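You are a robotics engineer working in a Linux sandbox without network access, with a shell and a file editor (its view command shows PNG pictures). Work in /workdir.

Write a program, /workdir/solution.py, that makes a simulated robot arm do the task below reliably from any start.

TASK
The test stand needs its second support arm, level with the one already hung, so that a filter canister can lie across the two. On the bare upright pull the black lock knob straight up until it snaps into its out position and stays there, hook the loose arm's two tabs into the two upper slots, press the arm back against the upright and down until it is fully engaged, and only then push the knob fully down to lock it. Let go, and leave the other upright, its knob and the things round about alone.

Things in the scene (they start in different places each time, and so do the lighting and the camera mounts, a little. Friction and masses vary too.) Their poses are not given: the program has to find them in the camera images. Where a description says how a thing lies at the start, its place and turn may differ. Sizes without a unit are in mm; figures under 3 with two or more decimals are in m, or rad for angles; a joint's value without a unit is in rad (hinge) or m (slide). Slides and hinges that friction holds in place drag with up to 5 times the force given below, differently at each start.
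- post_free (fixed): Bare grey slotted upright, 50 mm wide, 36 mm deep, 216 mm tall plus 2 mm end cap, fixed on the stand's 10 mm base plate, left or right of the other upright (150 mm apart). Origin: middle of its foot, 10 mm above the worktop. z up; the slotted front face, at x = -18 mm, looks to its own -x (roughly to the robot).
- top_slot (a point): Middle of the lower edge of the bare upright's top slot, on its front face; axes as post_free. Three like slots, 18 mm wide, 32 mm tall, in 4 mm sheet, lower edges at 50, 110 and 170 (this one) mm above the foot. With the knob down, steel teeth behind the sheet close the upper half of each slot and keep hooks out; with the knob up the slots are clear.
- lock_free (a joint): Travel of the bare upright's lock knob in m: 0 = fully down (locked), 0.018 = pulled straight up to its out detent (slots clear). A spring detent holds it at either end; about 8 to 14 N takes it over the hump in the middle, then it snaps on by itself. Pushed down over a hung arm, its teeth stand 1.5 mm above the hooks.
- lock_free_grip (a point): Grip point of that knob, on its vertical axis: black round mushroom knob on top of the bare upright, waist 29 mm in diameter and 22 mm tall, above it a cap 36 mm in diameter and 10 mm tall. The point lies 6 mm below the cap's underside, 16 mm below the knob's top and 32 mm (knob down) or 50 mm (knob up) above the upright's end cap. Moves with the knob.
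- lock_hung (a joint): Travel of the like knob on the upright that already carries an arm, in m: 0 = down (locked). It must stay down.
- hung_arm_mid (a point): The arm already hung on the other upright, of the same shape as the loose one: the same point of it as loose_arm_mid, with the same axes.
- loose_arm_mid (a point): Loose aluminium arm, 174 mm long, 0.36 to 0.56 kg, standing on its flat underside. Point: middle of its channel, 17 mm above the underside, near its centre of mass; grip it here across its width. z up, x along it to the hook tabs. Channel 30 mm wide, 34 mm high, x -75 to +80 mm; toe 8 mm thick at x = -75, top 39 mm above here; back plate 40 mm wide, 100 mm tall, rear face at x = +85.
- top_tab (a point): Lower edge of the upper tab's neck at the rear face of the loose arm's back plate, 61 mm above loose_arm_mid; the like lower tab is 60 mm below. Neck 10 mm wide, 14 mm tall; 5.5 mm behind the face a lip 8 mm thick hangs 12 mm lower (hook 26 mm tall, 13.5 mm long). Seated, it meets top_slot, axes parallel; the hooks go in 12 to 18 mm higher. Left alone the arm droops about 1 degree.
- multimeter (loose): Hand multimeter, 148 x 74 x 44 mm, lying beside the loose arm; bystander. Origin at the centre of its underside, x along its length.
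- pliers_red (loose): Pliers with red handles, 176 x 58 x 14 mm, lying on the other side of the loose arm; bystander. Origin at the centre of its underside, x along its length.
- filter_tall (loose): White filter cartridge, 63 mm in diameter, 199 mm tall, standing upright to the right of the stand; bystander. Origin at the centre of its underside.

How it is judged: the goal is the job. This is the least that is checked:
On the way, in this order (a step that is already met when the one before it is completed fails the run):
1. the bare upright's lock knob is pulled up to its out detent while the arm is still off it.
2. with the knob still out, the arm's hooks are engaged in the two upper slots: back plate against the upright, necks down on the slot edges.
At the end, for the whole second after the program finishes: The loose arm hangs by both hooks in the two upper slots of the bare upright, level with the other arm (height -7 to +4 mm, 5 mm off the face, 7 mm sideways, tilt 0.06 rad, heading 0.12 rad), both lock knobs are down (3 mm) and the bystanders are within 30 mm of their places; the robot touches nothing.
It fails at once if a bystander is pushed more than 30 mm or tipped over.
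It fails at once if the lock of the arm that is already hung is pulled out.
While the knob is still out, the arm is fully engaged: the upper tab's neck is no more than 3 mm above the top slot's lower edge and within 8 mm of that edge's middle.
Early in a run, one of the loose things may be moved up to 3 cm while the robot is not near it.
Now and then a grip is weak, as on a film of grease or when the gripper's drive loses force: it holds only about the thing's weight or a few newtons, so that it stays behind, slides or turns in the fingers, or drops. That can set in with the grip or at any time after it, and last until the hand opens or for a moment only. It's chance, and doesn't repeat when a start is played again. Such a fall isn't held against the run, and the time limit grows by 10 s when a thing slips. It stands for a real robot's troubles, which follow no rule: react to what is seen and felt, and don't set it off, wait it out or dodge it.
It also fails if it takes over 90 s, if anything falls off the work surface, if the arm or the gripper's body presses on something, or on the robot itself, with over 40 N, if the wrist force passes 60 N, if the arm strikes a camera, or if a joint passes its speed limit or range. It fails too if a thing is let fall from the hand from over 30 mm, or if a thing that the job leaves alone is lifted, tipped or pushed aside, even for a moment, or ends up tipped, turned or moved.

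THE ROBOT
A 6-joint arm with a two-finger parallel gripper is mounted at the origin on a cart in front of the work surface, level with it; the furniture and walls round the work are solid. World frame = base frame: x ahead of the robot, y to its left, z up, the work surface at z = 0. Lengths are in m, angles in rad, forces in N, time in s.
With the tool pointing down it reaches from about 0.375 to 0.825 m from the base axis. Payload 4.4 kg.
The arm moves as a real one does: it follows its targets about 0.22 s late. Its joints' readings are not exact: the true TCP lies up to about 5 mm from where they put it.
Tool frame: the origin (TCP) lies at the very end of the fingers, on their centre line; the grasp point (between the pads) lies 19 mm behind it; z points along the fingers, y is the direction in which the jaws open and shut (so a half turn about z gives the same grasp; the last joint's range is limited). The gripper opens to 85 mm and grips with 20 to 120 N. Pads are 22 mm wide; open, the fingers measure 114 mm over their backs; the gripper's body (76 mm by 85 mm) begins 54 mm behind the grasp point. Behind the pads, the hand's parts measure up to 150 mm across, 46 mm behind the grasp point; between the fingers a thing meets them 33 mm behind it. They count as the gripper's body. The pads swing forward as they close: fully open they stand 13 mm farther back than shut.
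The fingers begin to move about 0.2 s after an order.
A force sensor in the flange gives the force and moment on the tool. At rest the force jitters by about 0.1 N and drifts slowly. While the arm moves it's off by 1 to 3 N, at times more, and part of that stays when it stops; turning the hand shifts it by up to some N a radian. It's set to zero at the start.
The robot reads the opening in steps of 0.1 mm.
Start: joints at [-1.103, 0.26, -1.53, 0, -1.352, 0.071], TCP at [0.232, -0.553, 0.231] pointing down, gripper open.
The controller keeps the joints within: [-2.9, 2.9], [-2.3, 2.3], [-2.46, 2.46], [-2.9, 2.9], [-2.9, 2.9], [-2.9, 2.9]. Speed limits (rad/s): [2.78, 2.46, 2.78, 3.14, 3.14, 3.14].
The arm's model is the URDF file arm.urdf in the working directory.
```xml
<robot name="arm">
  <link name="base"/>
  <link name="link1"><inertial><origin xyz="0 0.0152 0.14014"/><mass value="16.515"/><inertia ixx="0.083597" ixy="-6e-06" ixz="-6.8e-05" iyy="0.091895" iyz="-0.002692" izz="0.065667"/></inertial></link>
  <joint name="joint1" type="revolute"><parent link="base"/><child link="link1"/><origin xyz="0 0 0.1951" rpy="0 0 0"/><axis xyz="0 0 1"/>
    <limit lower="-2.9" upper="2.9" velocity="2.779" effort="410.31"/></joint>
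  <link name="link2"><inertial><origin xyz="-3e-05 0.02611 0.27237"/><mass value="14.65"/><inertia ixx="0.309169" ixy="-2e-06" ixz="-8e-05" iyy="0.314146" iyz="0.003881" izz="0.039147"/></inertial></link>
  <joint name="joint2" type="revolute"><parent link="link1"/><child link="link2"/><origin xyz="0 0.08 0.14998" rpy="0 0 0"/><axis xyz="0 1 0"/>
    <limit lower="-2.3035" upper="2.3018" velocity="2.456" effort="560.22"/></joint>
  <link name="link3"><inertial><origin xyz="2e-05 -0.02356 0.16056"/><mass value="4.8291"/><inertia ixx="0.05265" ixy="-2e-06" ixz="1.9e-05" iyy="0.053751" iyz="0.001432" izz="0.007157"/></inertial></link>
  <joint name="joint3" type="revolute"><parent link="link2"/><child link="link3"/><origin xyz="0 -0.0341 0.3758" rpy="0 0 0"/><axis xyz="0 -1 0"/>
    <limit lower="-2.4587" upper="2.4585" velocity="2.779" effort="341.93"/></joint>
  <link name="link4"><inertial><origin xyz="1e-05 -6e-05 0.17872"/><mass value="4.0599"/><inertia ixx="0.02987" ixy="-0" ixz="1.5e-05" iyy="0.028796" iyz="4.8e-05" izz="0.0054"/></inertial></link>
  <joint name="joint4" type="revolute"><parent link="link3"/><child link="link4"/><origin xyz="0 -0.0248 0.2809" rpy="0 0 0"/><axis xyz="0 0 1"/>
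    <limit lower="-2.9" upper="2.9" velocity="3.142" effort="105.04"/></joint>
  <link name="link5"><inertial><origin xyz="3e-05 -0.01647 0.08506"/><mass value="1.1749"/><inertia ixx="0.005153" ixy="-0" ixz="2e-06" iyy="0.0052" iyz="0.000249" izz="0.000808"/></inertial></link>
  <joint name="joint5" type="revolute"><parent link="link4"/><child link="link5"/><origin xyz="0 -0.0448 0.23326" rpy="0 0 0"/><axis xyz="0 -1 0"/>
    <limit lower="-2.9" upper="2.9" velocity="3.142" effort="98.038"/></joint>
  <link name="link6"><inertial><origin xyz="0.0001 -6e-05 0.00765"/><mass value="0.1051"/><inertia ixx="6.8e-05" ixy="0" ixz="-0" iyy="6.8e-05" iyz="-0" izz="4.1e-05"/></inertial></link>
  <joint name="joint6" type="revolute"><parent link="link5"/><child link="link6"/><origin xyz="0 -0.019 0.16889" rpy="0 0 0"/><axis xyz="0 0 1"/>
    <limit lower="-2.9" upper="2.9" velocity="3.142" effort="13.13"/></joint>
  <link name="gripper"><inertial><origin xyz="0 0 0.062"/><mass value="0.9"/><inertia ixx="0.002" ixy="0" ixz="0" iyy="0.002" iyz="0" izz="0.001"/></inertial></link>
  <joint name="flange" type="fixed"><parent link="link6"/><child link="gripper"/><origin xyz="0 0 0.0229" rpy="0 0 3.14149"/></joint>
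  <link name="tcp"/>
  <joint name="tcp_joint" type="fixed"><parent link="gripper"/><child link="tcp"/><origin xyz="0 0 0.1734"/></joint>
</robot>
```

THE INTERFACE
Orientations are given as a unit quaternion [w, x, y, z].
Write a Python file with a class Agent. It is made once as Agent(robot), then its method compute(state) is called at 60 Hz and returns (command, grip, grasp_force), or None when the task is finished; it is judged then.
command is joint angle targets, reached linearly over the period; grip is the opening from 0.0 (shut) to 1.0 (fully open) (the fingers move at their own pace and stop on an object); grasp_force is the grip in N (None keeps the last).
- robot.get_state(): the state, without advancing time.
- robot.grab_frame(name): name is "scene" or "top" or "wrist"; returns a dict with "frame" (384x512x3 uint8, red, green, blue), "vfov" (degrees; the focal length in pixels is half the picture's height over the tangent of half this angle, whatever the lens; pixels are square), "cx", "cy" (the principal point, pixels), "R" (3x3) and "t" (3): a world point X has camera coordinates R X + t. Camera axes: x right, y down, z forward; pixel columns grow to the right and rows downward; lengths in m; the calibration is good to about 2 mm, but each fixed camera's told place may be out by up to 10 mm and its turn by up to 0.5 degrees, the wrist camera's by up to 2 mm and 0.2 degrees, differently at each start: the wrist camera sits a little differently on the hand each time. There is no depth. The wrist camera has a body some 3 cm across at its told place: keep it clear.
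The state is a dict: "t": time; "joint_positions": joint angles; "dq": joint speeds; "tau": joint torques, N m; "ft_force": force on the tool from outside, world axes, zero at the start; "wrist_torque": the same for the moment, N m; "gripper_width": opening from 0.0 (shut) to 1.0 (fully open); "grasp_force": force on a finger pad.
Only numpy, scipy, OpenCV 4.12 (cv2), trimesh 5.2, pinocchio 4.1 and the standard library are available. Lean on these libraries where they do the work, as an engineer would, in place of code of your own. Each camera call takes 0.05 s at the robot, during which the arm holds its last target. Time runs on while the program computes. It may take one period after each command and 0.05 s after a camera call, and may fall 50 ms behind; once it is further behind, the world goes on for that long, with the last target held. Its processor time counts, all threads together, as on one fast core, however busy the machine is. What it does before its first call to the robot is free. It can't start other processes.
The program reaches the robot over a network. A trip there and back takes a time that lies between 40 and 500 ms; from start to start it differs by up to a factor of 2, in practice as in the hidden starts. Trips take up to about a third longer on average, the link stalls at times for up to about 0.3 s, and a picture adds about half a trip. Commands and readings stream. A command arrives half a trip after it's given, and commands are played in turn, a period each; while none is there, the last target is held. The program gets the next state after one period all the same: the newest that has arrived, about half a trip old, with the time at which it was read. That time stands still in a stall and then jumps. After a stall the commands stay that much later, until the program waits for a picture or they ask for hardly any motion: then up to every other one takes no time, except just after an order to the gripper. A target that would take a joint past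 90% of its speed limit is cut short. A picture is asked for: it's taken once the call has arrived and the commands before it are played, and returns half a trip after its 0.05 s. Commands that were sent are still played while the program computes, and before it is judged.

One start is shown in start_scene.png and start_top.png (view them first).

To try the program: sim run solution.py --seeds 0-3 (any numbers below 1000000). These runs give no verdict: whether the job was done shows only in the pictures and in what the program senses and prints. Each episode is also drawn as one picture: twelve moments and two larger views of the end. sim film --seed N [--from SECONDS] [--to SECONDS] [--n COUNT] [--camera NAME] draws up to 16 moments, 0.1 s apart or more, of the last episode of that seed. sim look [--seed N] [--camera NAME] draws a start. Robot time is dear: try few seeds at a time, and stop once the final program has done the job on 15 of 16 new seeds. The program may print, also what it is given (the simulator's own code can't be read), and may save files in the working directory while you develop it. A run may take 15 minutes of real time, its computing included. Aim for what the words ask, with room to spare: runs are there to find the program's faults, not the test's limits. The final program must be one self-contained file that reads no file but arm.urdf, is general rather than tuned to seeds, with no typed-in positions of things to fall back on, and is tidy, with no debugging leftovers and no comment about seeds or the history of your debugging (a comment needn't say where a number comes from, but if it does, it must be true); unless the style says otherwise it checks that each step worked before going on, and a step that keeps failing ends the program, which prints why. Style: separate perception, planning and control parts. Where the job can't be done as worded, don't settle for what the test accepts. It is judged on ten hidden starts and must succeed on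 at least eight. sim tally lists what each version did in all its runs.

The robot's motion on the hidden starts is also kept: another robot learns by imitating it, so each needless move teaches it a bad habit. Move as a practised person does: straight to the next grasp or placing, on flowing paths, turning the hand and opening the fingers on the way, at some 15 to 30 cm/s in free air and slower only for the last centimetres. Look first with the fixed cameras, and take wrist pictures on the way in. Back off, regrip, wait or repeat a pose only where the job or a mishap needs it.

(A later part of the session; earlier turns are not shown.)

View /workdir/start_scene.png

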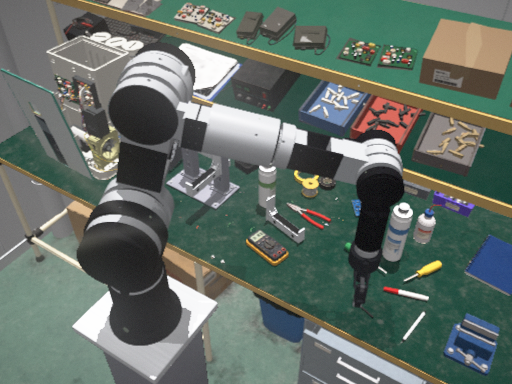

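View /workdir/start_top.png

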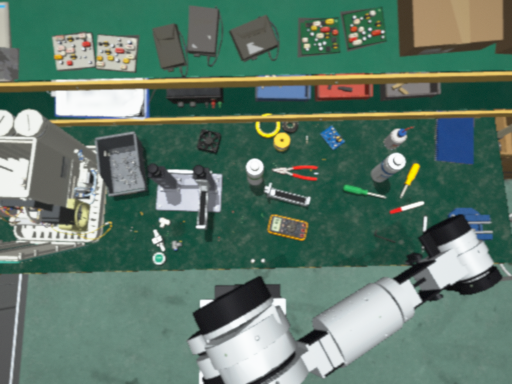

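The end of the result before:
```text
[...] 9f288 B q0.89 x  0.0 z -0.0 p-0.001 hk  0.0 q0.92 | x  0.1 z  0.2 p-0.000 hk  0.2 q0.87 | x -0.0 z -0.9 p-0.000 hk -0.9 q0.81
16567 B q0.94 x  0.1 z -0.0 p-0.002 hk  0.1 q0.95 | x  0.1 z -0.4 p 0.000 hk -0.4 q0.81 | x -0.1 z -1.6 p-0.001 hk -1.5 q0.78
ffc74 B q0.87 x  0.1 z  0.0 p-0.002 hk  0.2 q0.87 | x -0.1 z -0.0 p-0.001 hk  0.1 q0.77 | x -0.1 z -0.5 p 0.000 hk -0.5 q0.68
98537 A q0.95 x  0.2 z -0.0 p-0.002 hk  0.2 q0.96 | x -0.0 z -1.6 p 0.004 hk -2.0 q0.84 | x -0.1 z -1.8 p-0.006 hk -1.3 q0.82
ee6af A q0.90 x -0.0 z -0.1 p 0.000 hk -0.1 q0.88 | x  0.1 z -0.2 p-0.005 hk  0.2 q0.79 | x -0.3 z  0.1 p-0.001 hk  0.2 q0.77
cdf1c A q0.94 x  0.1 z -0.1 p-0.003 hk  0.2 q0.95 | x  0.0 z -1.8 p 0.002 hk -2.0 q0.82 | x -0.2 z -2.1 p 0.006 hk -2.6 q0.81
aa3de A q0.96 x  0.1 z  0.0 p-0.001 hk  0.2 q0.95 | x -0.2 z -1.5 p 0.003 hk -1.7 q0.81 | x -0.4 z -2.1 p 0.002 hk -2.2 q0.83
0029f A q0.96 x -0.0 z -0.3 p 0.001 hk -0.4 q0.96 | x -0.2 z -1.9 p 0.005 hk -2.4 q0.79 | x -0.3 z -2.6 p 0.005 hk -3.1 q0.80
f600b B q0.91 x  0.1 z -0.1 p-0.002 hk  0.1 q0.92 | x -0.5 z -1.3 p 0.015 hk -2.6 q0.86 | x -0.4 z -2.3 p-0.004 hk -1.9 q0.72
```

```bash
cd /workdir && python dev/show.py f600b 15 28 5 | cut -c1-190 | sed 's/hang_arm.bring_arm.//' | head -230
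```

View /workdir/pics/m.png

```text
  PIC 0 wrist 0.1083
     fit [ 0.232 -0.553  0.25 ] [-3.142  0.001 -1.174] 0.64 216
  PIC 1 top 0.2333
     fit [ 0.644  0.118 -0.   ] [-0.    -0.     0.164] 0.86 364
     fit [ 0.644  0.118 -0.   ] [-0.    -0.     0.164] 0.86 363
     fit [ 0.643  0.118 -0.   ] [-0.    -0.     0.173] 0.61 391
     fit [ 0.564 -0.228  0.017] [ 0.    -0.    -2.247] 0.76 345
     fit [ 0.555 -0.24   0.017] [-0.     0.     0.912] 0.57 341
     fit [ 0.619 -0.323  0.017] [-0.    -0.     0.879] 0.34 339
0.00 pull_knob/approach/until [ 0.232 -0.553  0.25  -1.174 -0.001] [ 0. -0.  0.] F [0. 0. 0.] M [-0.01 -0.   -0.  ] w 84.9 g 0 cpu 592
  PIC 2 wrist 3.9333
     fit [0.642 0.13  0.003] [ 0.002 -0.002  0.181] 0.91 205
3.66 pull_knob/approach/until [0.631 0.03  0.321 0.166 0.298] [25.  13.8 -7.7] F [3.1 5.6 2.1] M [ 0.18  0.11 -0.  ] w 84.9 g 0 cpu 42
4.87 pull_knob/play/until [0.655 0.055 0.281 0.18  0.297] [ 0.5  0.3 -6.1] F [2.7 5.5 1.7] M [ 0.14  0.13 -0.01] w 54.0 g 0 cpu 0
5.07 pull_knob/grip/until [0.655 0.055 0.275 0.18  0.298] [0.1 0.3 1.3] F [3.2 4.6 2.1] M [ 0.12  0.1  -0.01] w 54.0 g 0 cpu 0
5.53 pull_knob/push [0.656 0.055 0.275 0.18  0.3  ] [-0.4  0.3  4.5] F [0.2 1.  9.9] M [-0.46  0.18 -0.19] w 34.9 g 26 cpu 0
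6.07 pull_knob [0.655 0.055 0.276 0.18  0.298] [ 0.2  0.3 16.1] F [27.2  3.8 -8.8] M [-0.17 -3.55 -0.27] w 34.9 g 24 cpu 0
6.13 pull_knob/push [0.655 0.055 0.278 0.18  0.297] [ 0.2  0.3 14.6] F [25.5  3.5 -6.4] M [-0.21 -3.38 -0.27] w 34.9 g 25 cpu 1
7.25 pull_knob/release/until [0.656 0.055 0.292 0.18  0.298] [ 0.   0.3 -0. ] F [14.1  1.2  5.6] M [-0.51 -2.08 -0.31] w 34.9 g 26 cpu 0
  PIC 3 wrist 7.7583
     fit [0.642 0.13  0.002] [ 0.001 -0.005  0.18 ] 0.83 198
  PIC 4 top 7.8917
     fit [ 0.564 -0.228  0.017] [ 0.   -0.   -2.25] 0.78 345
7.60 pick/approach/until [0.655 0.056 0.293 0.18  0.298] [ 0.2  0.2 -0.7] F [2.6 5.1 1. ] M [ 0.13  0.13 -0.01] w 43.2 g 0 cpu 105
  PIC 5 wrist 9.85
     fit [ 0.563 -0.217  0.016] [ 0.001  0.    -2.256] 0.66 325
     fit [ 0.563 -0.217  0.016] [ 0.001  0.    -2.256] 0.66 325
     fit [ 0.565 -0.214  0.014] [ 0.001 -0.     0.886] 0.67 274
9.71 pick/approach/until [ 0.556 -0.174  0.173 -1.85   0.276] [ -3.  -40.5 -66.5] F [-3.2  0.8  1.5] M [ 0.15  0.05 -0.02] w 54.0 g 0 cpu 288
  PIC 6 wrist 10.1333
     fit [ 0.563 -0.216  0.015] [ 0.002  0.001 -2.241] 0.94 285
10.01 pick/approach/until [ 0.552 -0.209  0.115 -2.181  0.278] [  1.3  -7.6 -14.1] F [-4.9 -0.3  1.5] M [ 0.13  0.   -0.05] w 54.0 g 0 cpu 43
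11.05 pick/grip/until [ 0.561 -0.222  0.035 -2.242  0.266] [-2.9  0.1 -6.7] F [-4.6  0.7  1.7] M [ 0.16  0.02 -0.02] w 49.0 g 0 cpu 0
  PIC 7 wrist 11.6583
     fit [ 0.563 -0.217  0.017] [-0.    -0.004 -2.236] 0.91 160
11.52 carry/until [ 0.559 -0.222  0.029 -2.241  0.269] [-0.7  0.1 -0.8] F [-4.5  4.7 11.5] M [ 0.44  0.32 -0.15] w 29.3 g 34 cpu 29
  PIC 8 wrist 12.3833
     fit [ 0.562 -0.218  0.045] [-0.004 -0.01  -2.211] 0.92 160
12.24 carry/approach/until [ 0.556 -0.223  0.045 -2.233  0.276] [-2.1 18.5 42.2] F [-5.5  1.2 -5.7] M [ 0.39 -0.04 -0.08] w 29.3 g 32 cpu 16
  PIC 9 wrist 13.9333
     fit [ 0.507 -0.003  0.128] [-0.004  0.006  0.056] 0.86 159
13.80 hook/until [ 0.514 -0.013  0.142 -0.023  0.273] [ 9.8 42.9  3.5] F [ 3.   4.  -4.3] M [0.16 0.34 0.01] w 28.5 g 80 cpu 25
14.93 hook/push [0.542 0.035 0.146 0.181 0.274] [4.7 0.9 0.1] F [ 2.4  4.6 -3.9] M [ 0.08  0.35 -0.01] w 28.5 g 80 cpu 1
15.03 hook/push [0.543 0.035 0.146 0.181 0.274] [ 5.3  1.  -0.1] F [ 2.8  4.7 -3.5] M [ 0.09  0.34 -0.02] w 28.5 g 80 cpu 0
15.10 hook/push [0.543 0.035 0.146 0.181 0.275] [ 6.2  1.1 -0.2] F [ 2.9  4.6 -3.7] M [ 0.08  0.35 -0.02] w 28.5 g 80 cpu 0
15.19 hook/push [0.543 0.035 0.146 0.18  0.275] [ 6.7  1.2 -0.4] F [ 2.7  4.5 -3.7] M [ 0.07  0.34 -0.01] w 28.5 g 80 cpu 0
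15.27 hook/push [0.544 0.036 0.146 0.18  0.275] [ 7.1  1.3 -0.5] F [ 3.   4.7 -4. ] M [ 0.08  0.35 -0.02] w 28.5 g 80 cpu 0
15.35 hook/push [0.545 0.036 0.146 0.18  0.275] [ 7.4  1.3 -0.4] F [ 2.8  4.5 -3.9] M [ 0.07  0.32 -0.02] w 28.5 g 80 cpu 1
15.44 hook/push [0.546 0.036 0.146 0.18  0.274] [ 7.7  1.4 -0. ] F [ 2.8  4.8 -3.6] M [ 0.1   0.33 -0.02] w 28.5 g 80 cpu 0
15.52 hook/push [0.547 0.036 0.146 0.18  0.274] [8.4 1.5 0.3] F [ 2.8  4.8 -3.8] M [ 0.09  0.35 -0.01] w 28.5 g 80 cpu 1
  PIC 10 wrist 15.9833
     fit [0.542 0.035 0.129] [-0.001 -0.004  0.187] 0.72 162
     fit [0.549 0.037 0.126] [-0.    -0.062  0.189] 0.6 165
15.59 hook/until [0.548 0.036 0.145 0.18  0.273] [ 0.  -0.   0.5] F [-5.5  3.2 -3.7] M [-0.13  1.61 -0.  ] w 28.5 g 81 cpu 42
16.00 hook/until [0.548 0.036 0.142 0.179 0.259] [-0.4 -0.2  3.7] F [-50.2  -4.    8.2] M [-1.2   7.75 -0.02] w 28.5 g 83 cpu 0
16.08 hook/until [0.548 0.037 0.141 0.179 0.257] [-0.4 -0.2  4.6] F [-55.4  -4.9   9.2] M [-1.24  8.52  0.08] w 28.5 g 84 cpu 1
16.16 hook/until [0.548 0.036 0.141 0.179 0.256] [-0.4 -0.2  4.9] F [-54.1  -4.9   6.6] M [-1.3   8.37 -0.  ] w 28.5 g 83 cpu 0
16.24 hook/until [0.548 0.037 0.141 0.179 0.256] [-0.3 -0.2  4.6] F [-49.8  -4.6  -6.6] M [-1.37  8.63 -0.02] w 28.5 g 82 cpu 1
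16.30 hook/approach/until [0.548 0.036 0.142 0.179 0.258] [-1.9 -0.5  4.1] F [-25.3  -0.6  -8.3] M [-0.72  4.69 -0.05] w 28.5 g 81 cpu 0
16.33 hook/approach/until [0.548 0.036 0.142 0.179 0.258] [-1.7 -0.5  3.7] F [-22.2   0.   -9. ] M [-0.66  4.34 -0.06] w 28.5 g 81 cpu 0
16.42 hook/approach/until [0.548 0.036 0.144 0.179 0.261] [-2.8 -0.7  2.4] F [-15.1   1.4  -7.7] M [-0.41  3.17 -0.02] w 28.5 g 80 cpu 0
16.50 hook/approach/until [0.548 0.036 0.145 0.179 0.263] [-6.5 -1.3  1.7] F [-8.4  2.9 -5.9] M [-0.21  2.08 -0.01] w 28.5 g 81 cpu 0
16.58 hook/approach/until [0.548 0.036 0.145 0.179 0.266] [-12.2  -2.4   1.6] F [-1.9  3.9 -4.6] M [-0.04  1.05 -0.01] w 28.5 g 80 cpu 0
16.67 hook/approach/until [0.547 0.036 0.146 0.179 0.268] [-16.5  -3.2   1.6] F [ 4.   4.5 -4. ] M [ 0.09  0.23 -0.02] w 28.5 g 80 cpu 0
16.75 hook/approach/until [0.544 0.036 0.146 0.179 0.269] [-15.3  -3.1   2. ] F [ 3.8  4.5 -3.6] M [ 0.07  0.27 -0.02] w 28.5 g 80 cpu 0
16.83 hook/approach/until [0.538 0.035 0.146 0.179 0.269] [-10.2  -2.4   2.2] F [ 2.9  4.6 -4.3] M [ 0.07  0.33 -0.03] w 28.5 g 80 cpu 0
  PIC 11 wrist 16.9917
     fit [0.528 0.034 0.132] [-0.001 -0.006  0.185] 0.84 162
16.85 hook/until [0.537 0.035 0.146 0.179 0.269] [-9.2 -2.3  2. ] F [ 2.6  4.5 -4.3] M [ 0.07  0.35 -0.02] w 28.5 g 80 cpu 25
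17.06 hook/until [0.531 0.034 0.151 0.181 0.279] [-3.  -1.4 -2.7] F [ 2.3  4.8 -3.1] M [ 0.08  0.36 -0.02] w 28.5 g 80 cpu 0
17.14 hook/until [0.531 0.034 0.151 0.181 0.28 ] [-2.3 -1.3 -2.7] F [ 2.9  4.7 -4.4] M [ 0.07  0.36 -0.03] w 28.5 g 80 cpu 1
17.23 hook/until [0.531 0.034 0.151 0.181 0.28 ] [ 0.2 -0.8 -1.5] F [ 3.1  4.7 -3.8] M [ 0.08  0.34 -0.01] w 28.5 g 80 cpu 0
17.31 hook/until [0.531 0.034 0.151 0.181 0.279] [ 3.7 -0.2 -0.2] F [ 3.8  4.7 -3.3] M [ 0.1   0.24 -0.  ] w 28.5 g 80 cpu 0
17.39 hook/until [0.531 0.034 0.151 0.181 0.278] [7.4 0.5 1.2] F [ 3.2  4.6 -3.6] M [ 0.09  0.33 -0.02] w 28.5 g 80 cpu 0
17.48 hook/until [0.53  0.034 0.15  0.181 0.274] [10.1  0.9  2.9] F [ 3.5  4.5 -3.5] M [ 0.1   0.3  -0.03] w 28.5 g 80 cpu 0
17.56 hook/until [0.529 0.034 0.147 0.181 0.268] [12.2  1.2  5.5] F [ 2.3  4.1 -3.9] M [ 0.06  0.42 -0.02] w 28.5 g 80 cpu 0
17.64 hook/until [0.531 0.034 0.147 0.181 0.267] [10.9  1.1  5.7] F [ 2.6  4.4 -3.8] M [ 0.08  0.38 -0.02] w 28.5 g 80 cpu 0
17.73 hook/until [0.536 0.035 0.149 0.181 0.269] [7.6 0.7 3.8] F [ 3.2  4.1 -3.4] M [ 0.1   0.31 -0.03] w 28.5 g 80 cpu 0
17.81 hook/until [0.539 0.035 0.151 0.181 0.272] [5.1 0.4 2.2] F [ 2.6  4.9 -3.4] M [ 0.1   0.3  -0.01] w 28.5 g 80 cpu 1
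17.89 hook/push [0.541 0.036 0.151 0.181 0.273] [4.3 0.3 1.3] F [ 2.7  4.6 -3. ] M [ 0.09  0.33 -0.02] w 28.5 g 80 cpu 0
17.98 hook/push [0.542 0.036 0.152 0.181 0.273] [4.4 0.4 0.9] F [ 2.5  4.1 -2.9] M [ 0.08  0.35 -0.01] w 28.5 g 80 cpu 0
18.06 hook/push [0.543 0.035 0.152 0.181 0.274] [4.4 0.8 0.4] F [ 2.5  4.3 -3.3] M [ 0.06  0.35 -0.02] w 28.5 g 80 cpu 0
18.14 hook/push [0.545 0.036 0.153 0.18  0.275] [ 4.1  0.9 -0.1] F [ 2.8  4.4 -3.6] M [ 0.08  0.34 -0.  ] w 28.5 g 80 cpu 0
18.22 hook/push [0.546 0.036 0.153 0.18  0.276] [ 3.9  0.9 -0.3] F [ 2.5  5.3 -3.3] M [ 0.09  0.34 -0.02] w 28.5 g 80 cpu 0
18.31 hook/push [0.547 0.036 0.153 0.18  0.275] [ 3.8  1.  -0.2] F [ 2.4  4.8 -3.6] M [0.1  0.35 0.  ] w 28.5 g 80 cpu 1
  PIC 12 wrist 18.5333
     fit [0.542 0.035 0.137] [-0.002 -0.017  0.182] 0.81 162
18.39 hook/until [0.548 0.036 0.153 0.179 0.274] [-0.1  0.3  0.2] F [-3.9  3.4 -3.5] M [-0.05  1.26  0.  ] w 28.5 g 80 cpu 17
18.62 hook/until [0.55  0.036 0.152 0.179 0.272] [-2.3  0.   0.6] F [ 2.9  4.7 -3.2] M [ 0.09  0.28 -0.02] w 28.5 g 80 cpu 1
18.70 hook/until [0.551 0.036 0.152 0.178 0.273] [-2.8 -0.1  0.4] F [ 2.2  4.8 -4.4] M [ 0.08  0.45 -0.04] w 28.5 g 80 cpu 0
18.77 hook/until [0.551 0.036 0.152 0.178 0.273] [-2.8 -0.1  0.4] F [ 2.6  4.6 -4.4] M [ 0.09  0.43 -0.01] w 28.5 g 80 cpu 0
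18.85 hook/approach/until [0.551 0.036 0.153 0.178 0.273] [-4.9 -0.4  0.2] F [ 2.1  4.6 -6.5] M [ 0.    0.77 -0.  ] w 28.5 g 80 cpu 0
18.87 hook/approach/until [0.551 0.036 0.153 0.178 0.273] [-4.9 -0.5  0.1] F [ 2.   4.6 -7.7] M [-0.02  0.98 -0.01] w 28.5 g 80 cpu 0
18.94 hook/approach/until [0.551 0.036 0.153 0.178 0.274] [-5.5 -0.6 -0.6] F [  4.6   5.  -10.2] M [-0.04  1.04 -0.03] w 28.5 g 80 cpu 0
19.03 hook/approach/until [0.549 0.036 0.153 0.178 0.274] [-7.1 -0.9 -1.2] F [ 4.1  4.4 -8.6] M [-0.02  0.91 -0.03] w 28.5 g 80 cpu 1
19.12 hook/approach/until [0.547 0.036 0.153 0.178 0.273] [-10.9  -1.7  -2.4] F [ 2.6  4.1 -4. ] M [ 0.05  0.42 -0.02] w 28.5 g 80 cpu 0
19.19 hook/approach/until [0.546 0.036 0.153 0.178 0.274] [-14.6  -2.4  -3.8] F [ 3.3  4.7 -3.8] M [ 0.07  0.31 -0.02] w 28.5 g 80 cpu 1
19.28 hook/approach/until [0.543 0.035 0.153 0.178 0.273] [-14.3  -2.5  -4. ] F [ 3.4  4.9 -3.1] M [ 0.1   0.28 -0.02] w 28.5 g 80 cpu 0
19.37 hook/approach/until [0.539 0.035 0.151 0.178 0.271] [-10.5  -2.   -2.9] F [ 3.2  4.4 -3.5] M [ 0.1   0.29 -0.03] w 28.5 g 80 cpu 0
  PIC 13 wrist 19.5333
     fit [0.527 0.033 0.135] [-0.001 -0.003  0.184] 0.83 162
19.40 hook/until [0.537 0.034 0.151 0.178 0.27 ] [-8.5 -1.7 -2.3] F [ 3.3  4.3 -3. ] M [ 0.09  0.33 -0.02] w 28.5 g 80 cpu 23
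19.58 hook/until [0.529 0.033 0.15  0.179 0.269] [-1.4 -0.8 -1.2] F [ 2.9  4.4 -3.9] M [ 0.07  0.37 -0.01] w 28.5 g 80 cpu 0
19.67 hook/until [0.529 0.033 0.15  0.18  0.269] [-0.4 -0.6 -1.6] F [ 3.2  4.9 -4. ] M [ 0.09  0.32 -0.02] w 28.5 g 80 cpu 0
19.75 hook/until [0.529 0.033 0.15  0.18  0.269] [ 1.8 -0.2 -2.2] F [ 3.   4.9 -4.3] M [ 0.08  0.34 -0.02] w 28.5 g 80 cpu 0
19.82 hook/until [0.529 0.033 0.15  0.18  0.269] [ 5.3  0.4 -3.4] F [ 3.6  4.8 -3.7] M [ 0.07  0.27 -0.02] w 28.5 g 80 cpu 1
19.92 hook/until [0.529 0.033 0.149 0.181 0.27 ] [ 8.5  1.  -3.9] F [ 3.   4.9 -3.9] M [ 0.08  0.37 -0.02] w 28.5 g 80 cpu 1
20.00 hook/until [0.531 0.034 0.149 0.181 0.275] [ 9.1  1.2 -4.5] F [ 3.6  5.  -3. ] M [ 0.1   0.29 -0.01] w 28.5 g 80 cpu 2
20.08 hook/until [0.531 0.034 0.148 0.181 0.275] [ 9.7  1.4 -2.7] F [ 3.1  4.7 -2.7] M [ 0.1   0.29 -0.02] w 28.5 g 80 cpu 0
20.17 hook/until [0.531 0.034 0.144 0.181 0.271] [10.7  1.6  1.1] F [ 2.4  4.  -3.3] M [ 0.06  0.39 -0.02] w 28.5 g 80 cpu 0
20.25 hook/until [0.534 0.034 0.142 0.181 0.268] [9.4 1.5 3.2] F [ 1.9  4.4 -3.8] M [ 0.08  0.39 -0.  ] w 28.5 g 80 cpu 0
20.33 hook/until [0.537 0.034 0.142 0.181 0.269] [7.  1.2 3.3] F [ 2.7  4.6 -3.8] M [ 0.08  0.34 -0.01] w 28.5 g 80 cpu 0
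20.42 hook/until [0.54  0.035 0.142 0.18  0.271] [5.3 1.  2.5] F [ 2.6  4.3 -4.1] M [ 0.09  0.33 -0.02] w 28.5 g 80 cpu 0
20.47 hook/push [0.541 0.035 0.143 0.18  0.272] [4.8 1.  1.9] F [ 2.   4.8 -4.1] M [ 0.09  0.35 -0.02] w 28.5 g 80 cpu 0
20.50 hook/push [0.542 0.035 0.143 0.18  0.273] [4.5 1.  1.4] F [ 2.2  4.3 -4. ] M [ 0.08  0.33 -0.  ] w 28.5 g 80 cpu 2
20.58 hook/push [0.543 0.035 0.145 0.18  0.275] [4.2 1.  0.3] F [ 2.4  4.5 -3.9] M [ 0.07  0.34 -0.02] w 28.5 g 80 cpu 0
20.67 hook/push [0.545 0.035 0.145 0.18  0.277] [ 3.9  1.  -0.5] F [ 2.3  4.8 -4.1] M [ 0.08  0.36 -0.02] w 28.5 g 80 cpu 0
20.75 hook/push [0.546 0.036 0.146 0.18  0.278] [ 3.6  1.  -0.8] F [ 2.2  4.9 -4.2] M [ 0.07  0.33 -0.01] w 28.5 g 80 cpu 0
20.83 hook/push [0.547 0.036 0.145 0.18  0.277] [ 3.6  1.  -0.6] F [ 2.2  4.4 -3.9] M [ 0.09  0.34 -0.01] w 28.5 g 80 cpu 0
20.92 hook/push [0.548 0.036 0.145 0.18  0.276] [ 4.   1.1 -0.1] F [-3.   3.8 -3.1] M [-0.04  1.13 -0.  ] w 28.5 g 81 cpu 1
  PIC 14 wrist 21.0583
     fit [0.542 0.035 0.129] [-0.003 -0.019  0.182] 0.82 162
20.93 hook/until [0.548 0.036 0.145 0.18  0.276] [-0.1  0.4  0.1] F [-7.3  3.3 -2. ] M [-0.14  1.78  0.  ] w 28.5 g 81 cpu 22
21.06 hook/until [0.548 0.036 0.143 0.18  0.273] [-0.3  0.4  1.6] F [-27.3  -0.5   2.9] M [-0.68  4.68 -0.02] w 28.5 g 82 cpu 1
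21.06 hook/until [0.548 0.036 0.143 0.18  0.273] [-0.3  0.4  1.6] F [-27.3  -0.5   2.9] M [-0.68  4.68 -0.02] w 28.5 g 82 cpu 0
21.31 hook/until [0.548 0.036 0.141 0.179 0.269] [-0.4  0.4  3.7] F [-45.8  -4.2   6.6] M [-1.16  7.52 -0.01] w 28.5 g 83 cpu 0
21.38 hook/until [0.548 0.036 0.141 0.179 0.269] [-0.3  0.4  3.7] F [-46.1  -4.1   6.1] M [-1.18  7.59 -0.01] w 28.5 g 83 cpu 0
21.48 hook/until [0.548 0.036 0.141 0.179 0.269] [-0.4  0.4  3.7] F [-46.   -4.4   6.2] M [-1.2   7.6  -0.01] w 28.5 g 83 cpu 0
21.56 hook/approach/until [0.548 0.036 0.141 0.179 0.269] [-2.3  0.   3.7] F [-46.   -4.2   5.3] M [-1.19  7.64 -0.  ] w 28.5 g 83 cpu 0
21.64 hook/approach/until [0.548 0.036 0.141 0.179 0.269] [-2.7 -0.1  3.6] F [-42.4  -3.8  -0.7] M [-1.2   7.44 -0.02] w 28.5 g 83 cpu 0
21.73 hook/approach/until [0.548 0.036 0.142 0.179 0.269] [-5.3 -0.5  3.7] F [-41.   -3.3  -9.4] M [-1.26  7.78 -0.04] w 28.5 g 81 cpu 0
21.81 hook/approach/until [0.548 0.036 0.142 0.179 0.27 ] [-10.4  -1.5   4.4] F [-20.7   0.3  -9.8] M [-0.64  4.38 -0.04] w 28.5 g 81 cpu 0
21.89 hook/approach/until [0.548 0.036 0.143 0.179 0.272] [-16.   -2.5   4.5] F [-13.1   1.6  -7.6] M [-0.39  2.98 -0.01] w 28.5 g 81 cpu 0
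21.98 hook/approach/until [0.548 0.036 0.145 0.179 0.275] [-18.9  -3.    3.4] F [ 2.9  5.  -3.7] M [ 0.09  0.32 -0.03] w 28.5 g 80 cpu 1
22.05 hook/approach/until [0.546 0.036 0.146 0.179 0.278] [-18.2  -3.    1.9] F [ 3.7  5.2 -3.7] M [ 0.09  0.28 -0.02] w 28.5 g 80 cpu 0
22.14 hook/approach/until [0.54  0.035 0.147 0.179 0.275] [-11.9  -2.2   0.9] F [ 2.7  4.6 -3.8] M [ 0.07  0.37 -0.02] w 28.5 g 80 cpu 0
  PIC 15 wrist 22.3167
     fit [0.527 0.033 0.133] [-0.001 -0.006  0.185] 0.81 162
22.18 hook/until [0.537 0.034 0.148 0.179 0.274] [-9.3 -1.8  0.5] F [ 2.8  4.4 -4.5] M [ 0.06  0.38 -0.03] w 28.5 g 80 cpu 22
22.36 hook/until [0.531 0.034 0.151 0.179 0.274] [-2.7 -0.9 -2.6] F [ 2.8  5.  -3.9] M [ 0.08  0.33 -0.02] w 28.5 g 80 cpu 1
22.45 hook/until [0.53  0.034 0.151 0.179 0.273] [-1.7 -0.5 -2.5] F [ 2.6  5.  -3.9] M [ 0.09  0.3  -0.01] w 28.5 g 80 cpu 0
22.52 hook/until [0.53  0.033 0.151 0.179 0.272] [ 0.4  1.  -2.3] F [ 2.8  4.8 -4. ] M [ 0.09  0.34 -0.02] w 28.5 g 80 cpu 0
22.62 hook/until [0.53  0.033 0.151 0.179 0.271] [ 3.8  3.5 -1.9] F [ 3.4  4.8 -4. ] M [ 0.08  0.29 -0.03] w 28.5 g 80 cpu 0
22.70 hook/until [0.529 0.033 0.15  0.179 0.27 ] [ 8.   5.6 -0.9] F [ 3.5  4.8 -4.2] M [ 0.09  0.33 -0.03] w 28.5 g 80 cpu 1
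22.78 hook/until [0.528 0.033 0.149 0.179 0.269] [10.4  6.7 -0.3] F [ 3.8  5.2 -3.6] M [ 0.09  0.28 -0.02] w 28.5 g 80 cpu 0
22.87 hook/until [0.529 0.033 0.148 0.175 0.268] [11.2  6.9  1.3] F [ 3.2  4.9 -2.6] M [ 0.09  0.27 -0.03] w 28.5 g 80 cpu 0
22.95 hook/until [0.529 0.034 0.145 0.174 0.266] [11.9  5.7  4. ] F [ 1.8  4.8 -4.7] M [ 0.08  0.41 -0.03] w 28.5 g 80 cpu 0
23.02 hook/until [0.532 0.036 0.144 0.175 0.266] [10.7  3.9  4.7] F [ 2.6  4.3 -4.2] M [ 0.06  0.37 -0.01] w 28.5 g 80 cpu 0
23.12 hook/until [0.536 0.039 0.145 0.177 0.268] [7.6 1.8 3.8] F [ 3.5  4.4 -3.4] M [ 0.11  0.28 -0.02] w 28.5 g 80 cpu 0
23.20 hook/until [0.539 0.04  0.146 0.178 0.271] [5.6 0.9 2.4] F [ 3.2  4.7 -3.7] M [ 0.09  0.3  -0.01] w 28.5 g 80 cpu 1
23.27 hook/push [0.54  0.04  0.147 0.179 0.273] [4.8 0.8 1.5] F [ 2.6  4.8 -4.1] M [ 0.08  0.32 -0.02] w 28.5 g 80 cpu 1
23.28 hook/push [0.541 0.04  0.147 0.179 0.273] [4.8 0.8 1.4] F [ 2.7  4.3 -3.7] M [ 0.08  0.33 -0.01] w 28.5 g 80 cpu 1
23.37 hook/push [0.542 0.04  0.148 0.179 0.275] [4.5 0.7 0.6] F [ 2.8  4.8 -3.6] M [ 0.09  0.34 -0.02] w 28.5 g 80 cpu 0
23.44 hook/push [0.543 0.041 0.149 0.179 0.276] [ 4.4  0.7 -0. ] F [ 2.2  4.4 -3.6] M [ 0.06  0.35 -0.01] w 28.5 g 80 cpu 0
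23.53 hook/push [0.545 0.041 0.149 0.179 0.277] [ 4.   0.7 -0.4] F [ 2.7  4.5 -3.6] M [ 0.08  0.33 -0.02] w 28.5 g 80 cpu 1
23.62 hook/push [0.546 0.041 0.149 0.179 0.277] [ 3.9  0.7 -0.3] F [ 2.8  4.7 -4. ] M [ 0.09  0.34 -0.02] w 28.5 g 80 cpu 0
23.70 hook/push [0.547 0.041 0.149 0.179 0.276] [4.2 0.7 0. ] F [ 0.2  4.1 -4. ] M [ 0.03  0.68 -0.  ] w 28.5 g 80 cpu 0
  PIC 16 wrist 23.8583
     fit [0.541 0.04  0.133] [-0.001 -0.017  0.186] 0.85 162
23.72 hook/until [0.547 0.041 0.149 0.179 0.276] [ 0.  -0.   0.1] F [-7.9  2.1 -1.8] M [-0.25  1.86 -0.03] w 28.5 g 81 cpu 22
23.93 hook/until [0.547 0.041 0.146 0.18  0.271] [-0.4 -0.1  2.5] F [-38.6  -3.5   5.3] M [-1.01  6.43  0.14] w 28.5 g 83 cpu 0
24.01 hook/until [0.547 0.041 0.146 0.18  0.27 ] [-0.4 -0.1  3.2] F [-36.5  -2.3   4.1] M [-0.89  6.    0.17] w 28.5 g 83 cpu 1
24.08 hook/until [0.547 0.041 0.146 0.18  0.27 ] [-0.4 -0.1  3.1] F [-37.8  -2.7   3.7] M [-0.94  6.27  0.15] w 28.5 g 83 cpu 0
24.18 hook/approach/until [0.547 0.041 0.146 0.18  0.27 ] [-2.4 -0.5  3.2] F [-37.8  -2.8   3.8] M [-0.95  6.27  0.15] w 28.5 g 83 cpu 0
24.26 hook/approach/until [0.547 0.041 0.146 0.18  0.27 ] [-2.8 -0.7  3.2] F [-37.7  -2.7   3.8] M [-0.94  6.27  0.17] w 28.5 g 83 cpu 0
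24.34 hook/approach/until [0.547 0.041 0.146 0.18  0.27 ] [-5.3 -1.8  3. ] F [-39.8  -3.2  -1.2] M [-1.1   6.96  0.16] w 28.5 g 82 cpu 1
24.43 hook/approach/until [0.547 0.041 0.146 0.18  0.271] [-10.2  -4.3   2.5] F [-30.9  -1.4  -9.5] M [-0.94  6.05  0.15] w 28.5 g 81 cpu 1
24.50 hook/approach/until [0.547 0.041 0.147 0.18  0.272] [-15.3  -6.8   1.8] F [-11.    2.   -7.5] M [-0.33  2.65  0.07] w 28.5 g 80 cpu 0
24.58 hook/approach/until [0.547 0.041 0.148 0.179 0.275] [-18.   -8.2   0.4] F [ 2.8  4.  -4.3] M [ 0.05  0.4  -0.01] w 28.5 g 80 cpu 0
24.68 hook/approach/until [0.545 0.041 0.15  0.183 0.277] [-16.5  -8.1  -0.9] F [ 3.9  4.8 -3.9] M [0.1  0.25 0.  ] w 28.5 g 80 cpu 0
24.76 hook/approach/until [0.54  0.039 0.15  0.185 0.278] [-11.9  -6.3  -1.1] F [ 4.1  5.3 -3.7] M [ 0.13  0.2  -0.01] w 28.5 g 80 cpu 0
  PIC 17 wrist 24.9417
     fit [0.526 0.034 0.135] [-0.004 -0.008  0.189] 0.8 162
24.81 hook/until [0.536 0.037 0.15  0.184 0.275] [-8.2 -4.5 -1. ] F [ 2.   5.1 -4.2] M [ 0.09  0.4  -0.01] w 28.5 g 80 cpu 19
24.98 hook/until [0.531 0.033 0.151 0.182 0.274] [-2.7 -0.6 -2.6] F [ 2.5  5.1 -3.5] M [ 0.08  0.34 -0.02] w 28.5 g 80 cpu 0
25.06 hook/until [0.53  0.033 0.151 0.182 0.273] [-2.  -0.1 -2.7] F [ 3.1  5.1 -3.7] M [ 0.09  0.33 -0.02] w 28.5 g 80 cpu 1
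25.11 hook/until [0.53  0.032 0.151 0.181 0.273] [ 0.2 -0.3 -2.5] F [ 3.2  5.2 -3.6] M [ 0.12  0.32 -0.02] w 28.5 g 80 cpu 0
25.11 hook/until [0.53  0.032 0.151 0.181 0.273] [ 3.7 -1.2 -2.5] F [ 3.2  5.2 -3.6] M [ 0.12  0.32 -0.02] w 28.5 g 80 cpu 0
25.11 hook/until [0.53  0.032 0.151 0.181 0.273] [ 7.4 -2.  -2.5] F [ 3.2  5.2 -3.6] M [ 0.12  0.32 -0.02] w 28.5 g 80 cpu 0
25.39 hook/until [0.529 0.032 0.15  0.18  0.27 ] [11.8 -2.4 -0.8] F [ 3.   5.  -4.2] M [ 0.09  0.36 -0.01] w 28.5 g 80 cpu 0
25.48 hook/until [0.528 0.032 0.149 0.18  0.269] [13.6 -2.2 -0.4] F [ 2.9  4.9 -3.9] M [ 0.08  0.33 -0.01] w 28.5 g 80 cpu 0
25.56 hook/until [0.528 0.032 0.149 0.18  0.269] [14.7 -1.9 -0.2] F [ 2.9  5.2 -3.6] M [ 0.1   0.31 -0.01] w 28.5 g 80 cpu 0
25.64 hook/until [0.528 0.031 0.148 0.18  0.267] [16.2 -1.   1.2] F [ 2.4  5.2 -3. ] M [0.1  0.39 0.  ] w 28.5 g 80 cpu 0
25.73 hook/until [0.528 0.03  0.145 0.18  0.266] [16.6  0.2  3.6] F [ 2.3  4.5 -4.5] M [ 0.07  0.39 -0.03] w 28.5 g 80 cpu 0
25.81 hook/until [0.531 0.03  0.144 0.179 0.265] [14.6  1.   4.4] F [ 3.2  4.9 -3.7] M [ 0.08  0.36 -0.01] w 28.5 g 80 cpu 1
25.88 hook/until [0.536 0.03  0.145 0.179 0.268] [11.5  1.4  3.6] F [ 2.8  5.5 -3. ] M [ 0.1   0.31 -0.02] w 28.5 g 80 cpu 0
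25.98 hook/until [0.54  0.03  0.146 0.179 0.271] [8.5 1.4 2.5] F [ 2.9  4.8 -3.2] M [ 0.1   0.3  -0.01] w 28.5 g 80 cpu 0
26.06 hook/until [0.542 0.03  0.147 0.179 0.272] [7.6 1.3 1.7] F [ 2.8  4.5 -3.5] M [ 0.08  0.32 -0.01] w 28.5 g 80 cpu 0
26.09 hook/push [0.542 0.03  0.147 0.179 0.273] [7.5 1.3 1.5] F [ 3.1  4.5 -3.9] M [ 0.07  0.34 -0.03] w 28.5 g 80 cpu 0
26.13 hook/push [0.543 0.03  0.148 0.179 0.274] [7.6 1.4 1.1] F [ 3.1  5.  -3.7] M [ 0.08  0.33 -0.03] w 28.5 g 80 cpu 1
26.13 hook [0.543 0.03  0.148 0.179 0.274] [8.  1.4 1.1] F [ 3.1  5.  -3.7] M [ 0.08  0.33 -0.03] w 28.5 g 80 cpu 0
26.13 hook [0.543 0.03  0.148 0.179 0.274] [8.  1.4 1.1] F [ 3.1  5.  -3.7] M [ 0.08  0.33 -0.03] w 28.5 g 80 cpu 0
26.27 hook/push [0.545 0.031 0.149 0.179 0.276] [ 5.9  1.2 -0.2] F [ 2.8  4.7 -3.7] M [ 0.08  0.34 -0.02] w 28.5 g 80 cpu 0
26.31 hook/push [0.546 0.031 0.149 0.179 0.277] [ 5.8  1.2 -0.4] F [ 2.9  4.9 -4. ] M [ 0.09  0.34 -0.01] w 28.5 g 80 cpu 0
26.39 hook/push [0.547 0.031 0.149 0.179 0.277] [ 5.7  1.3 -0.6] F [ 2.7  5.2 -3.9] M [ 0.11  0.34 -0.02] w 28.5 g 80 cpu 1
26.48 hook/push [0.548 0.031 0.149 0.179 0.277] [ 6.   1.4 -0.3] F [ 2.6  4.8 -3.9] M [ 0.08  0.33 -0.01] w 28.5 g 80 cpu 0
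  PIC 18 wrist 26.8667
     fit [0.543 0.03  0.131] [-0.    -0.019  0.185] 0.85 163
26.55 hook/until [0.549 0.031 0.149 0.179 0.276] [-0.1  0.3  0.1] F [-4.5  4.2 -3.3] M [-0.03  1.36  0.02] w 28.5 g 81 cpu 19
26.95 hook/until [0.55  0.031 0.145 0.179 0.266] [-0.8  0.2  3.9] F [-55.4  -5.1   8.5] M [-1.35  8.69 -0.22] w 28.5 g 84 cpu 0
27.03 hook/until [0.55  0.031 0.145 0.179 0.265] [-0.8  0.2  4.2] F [-54.5  -5.3  12.5] M [-1.28  8.2  -0.24] w 28.5 g 84 cpu 0
```

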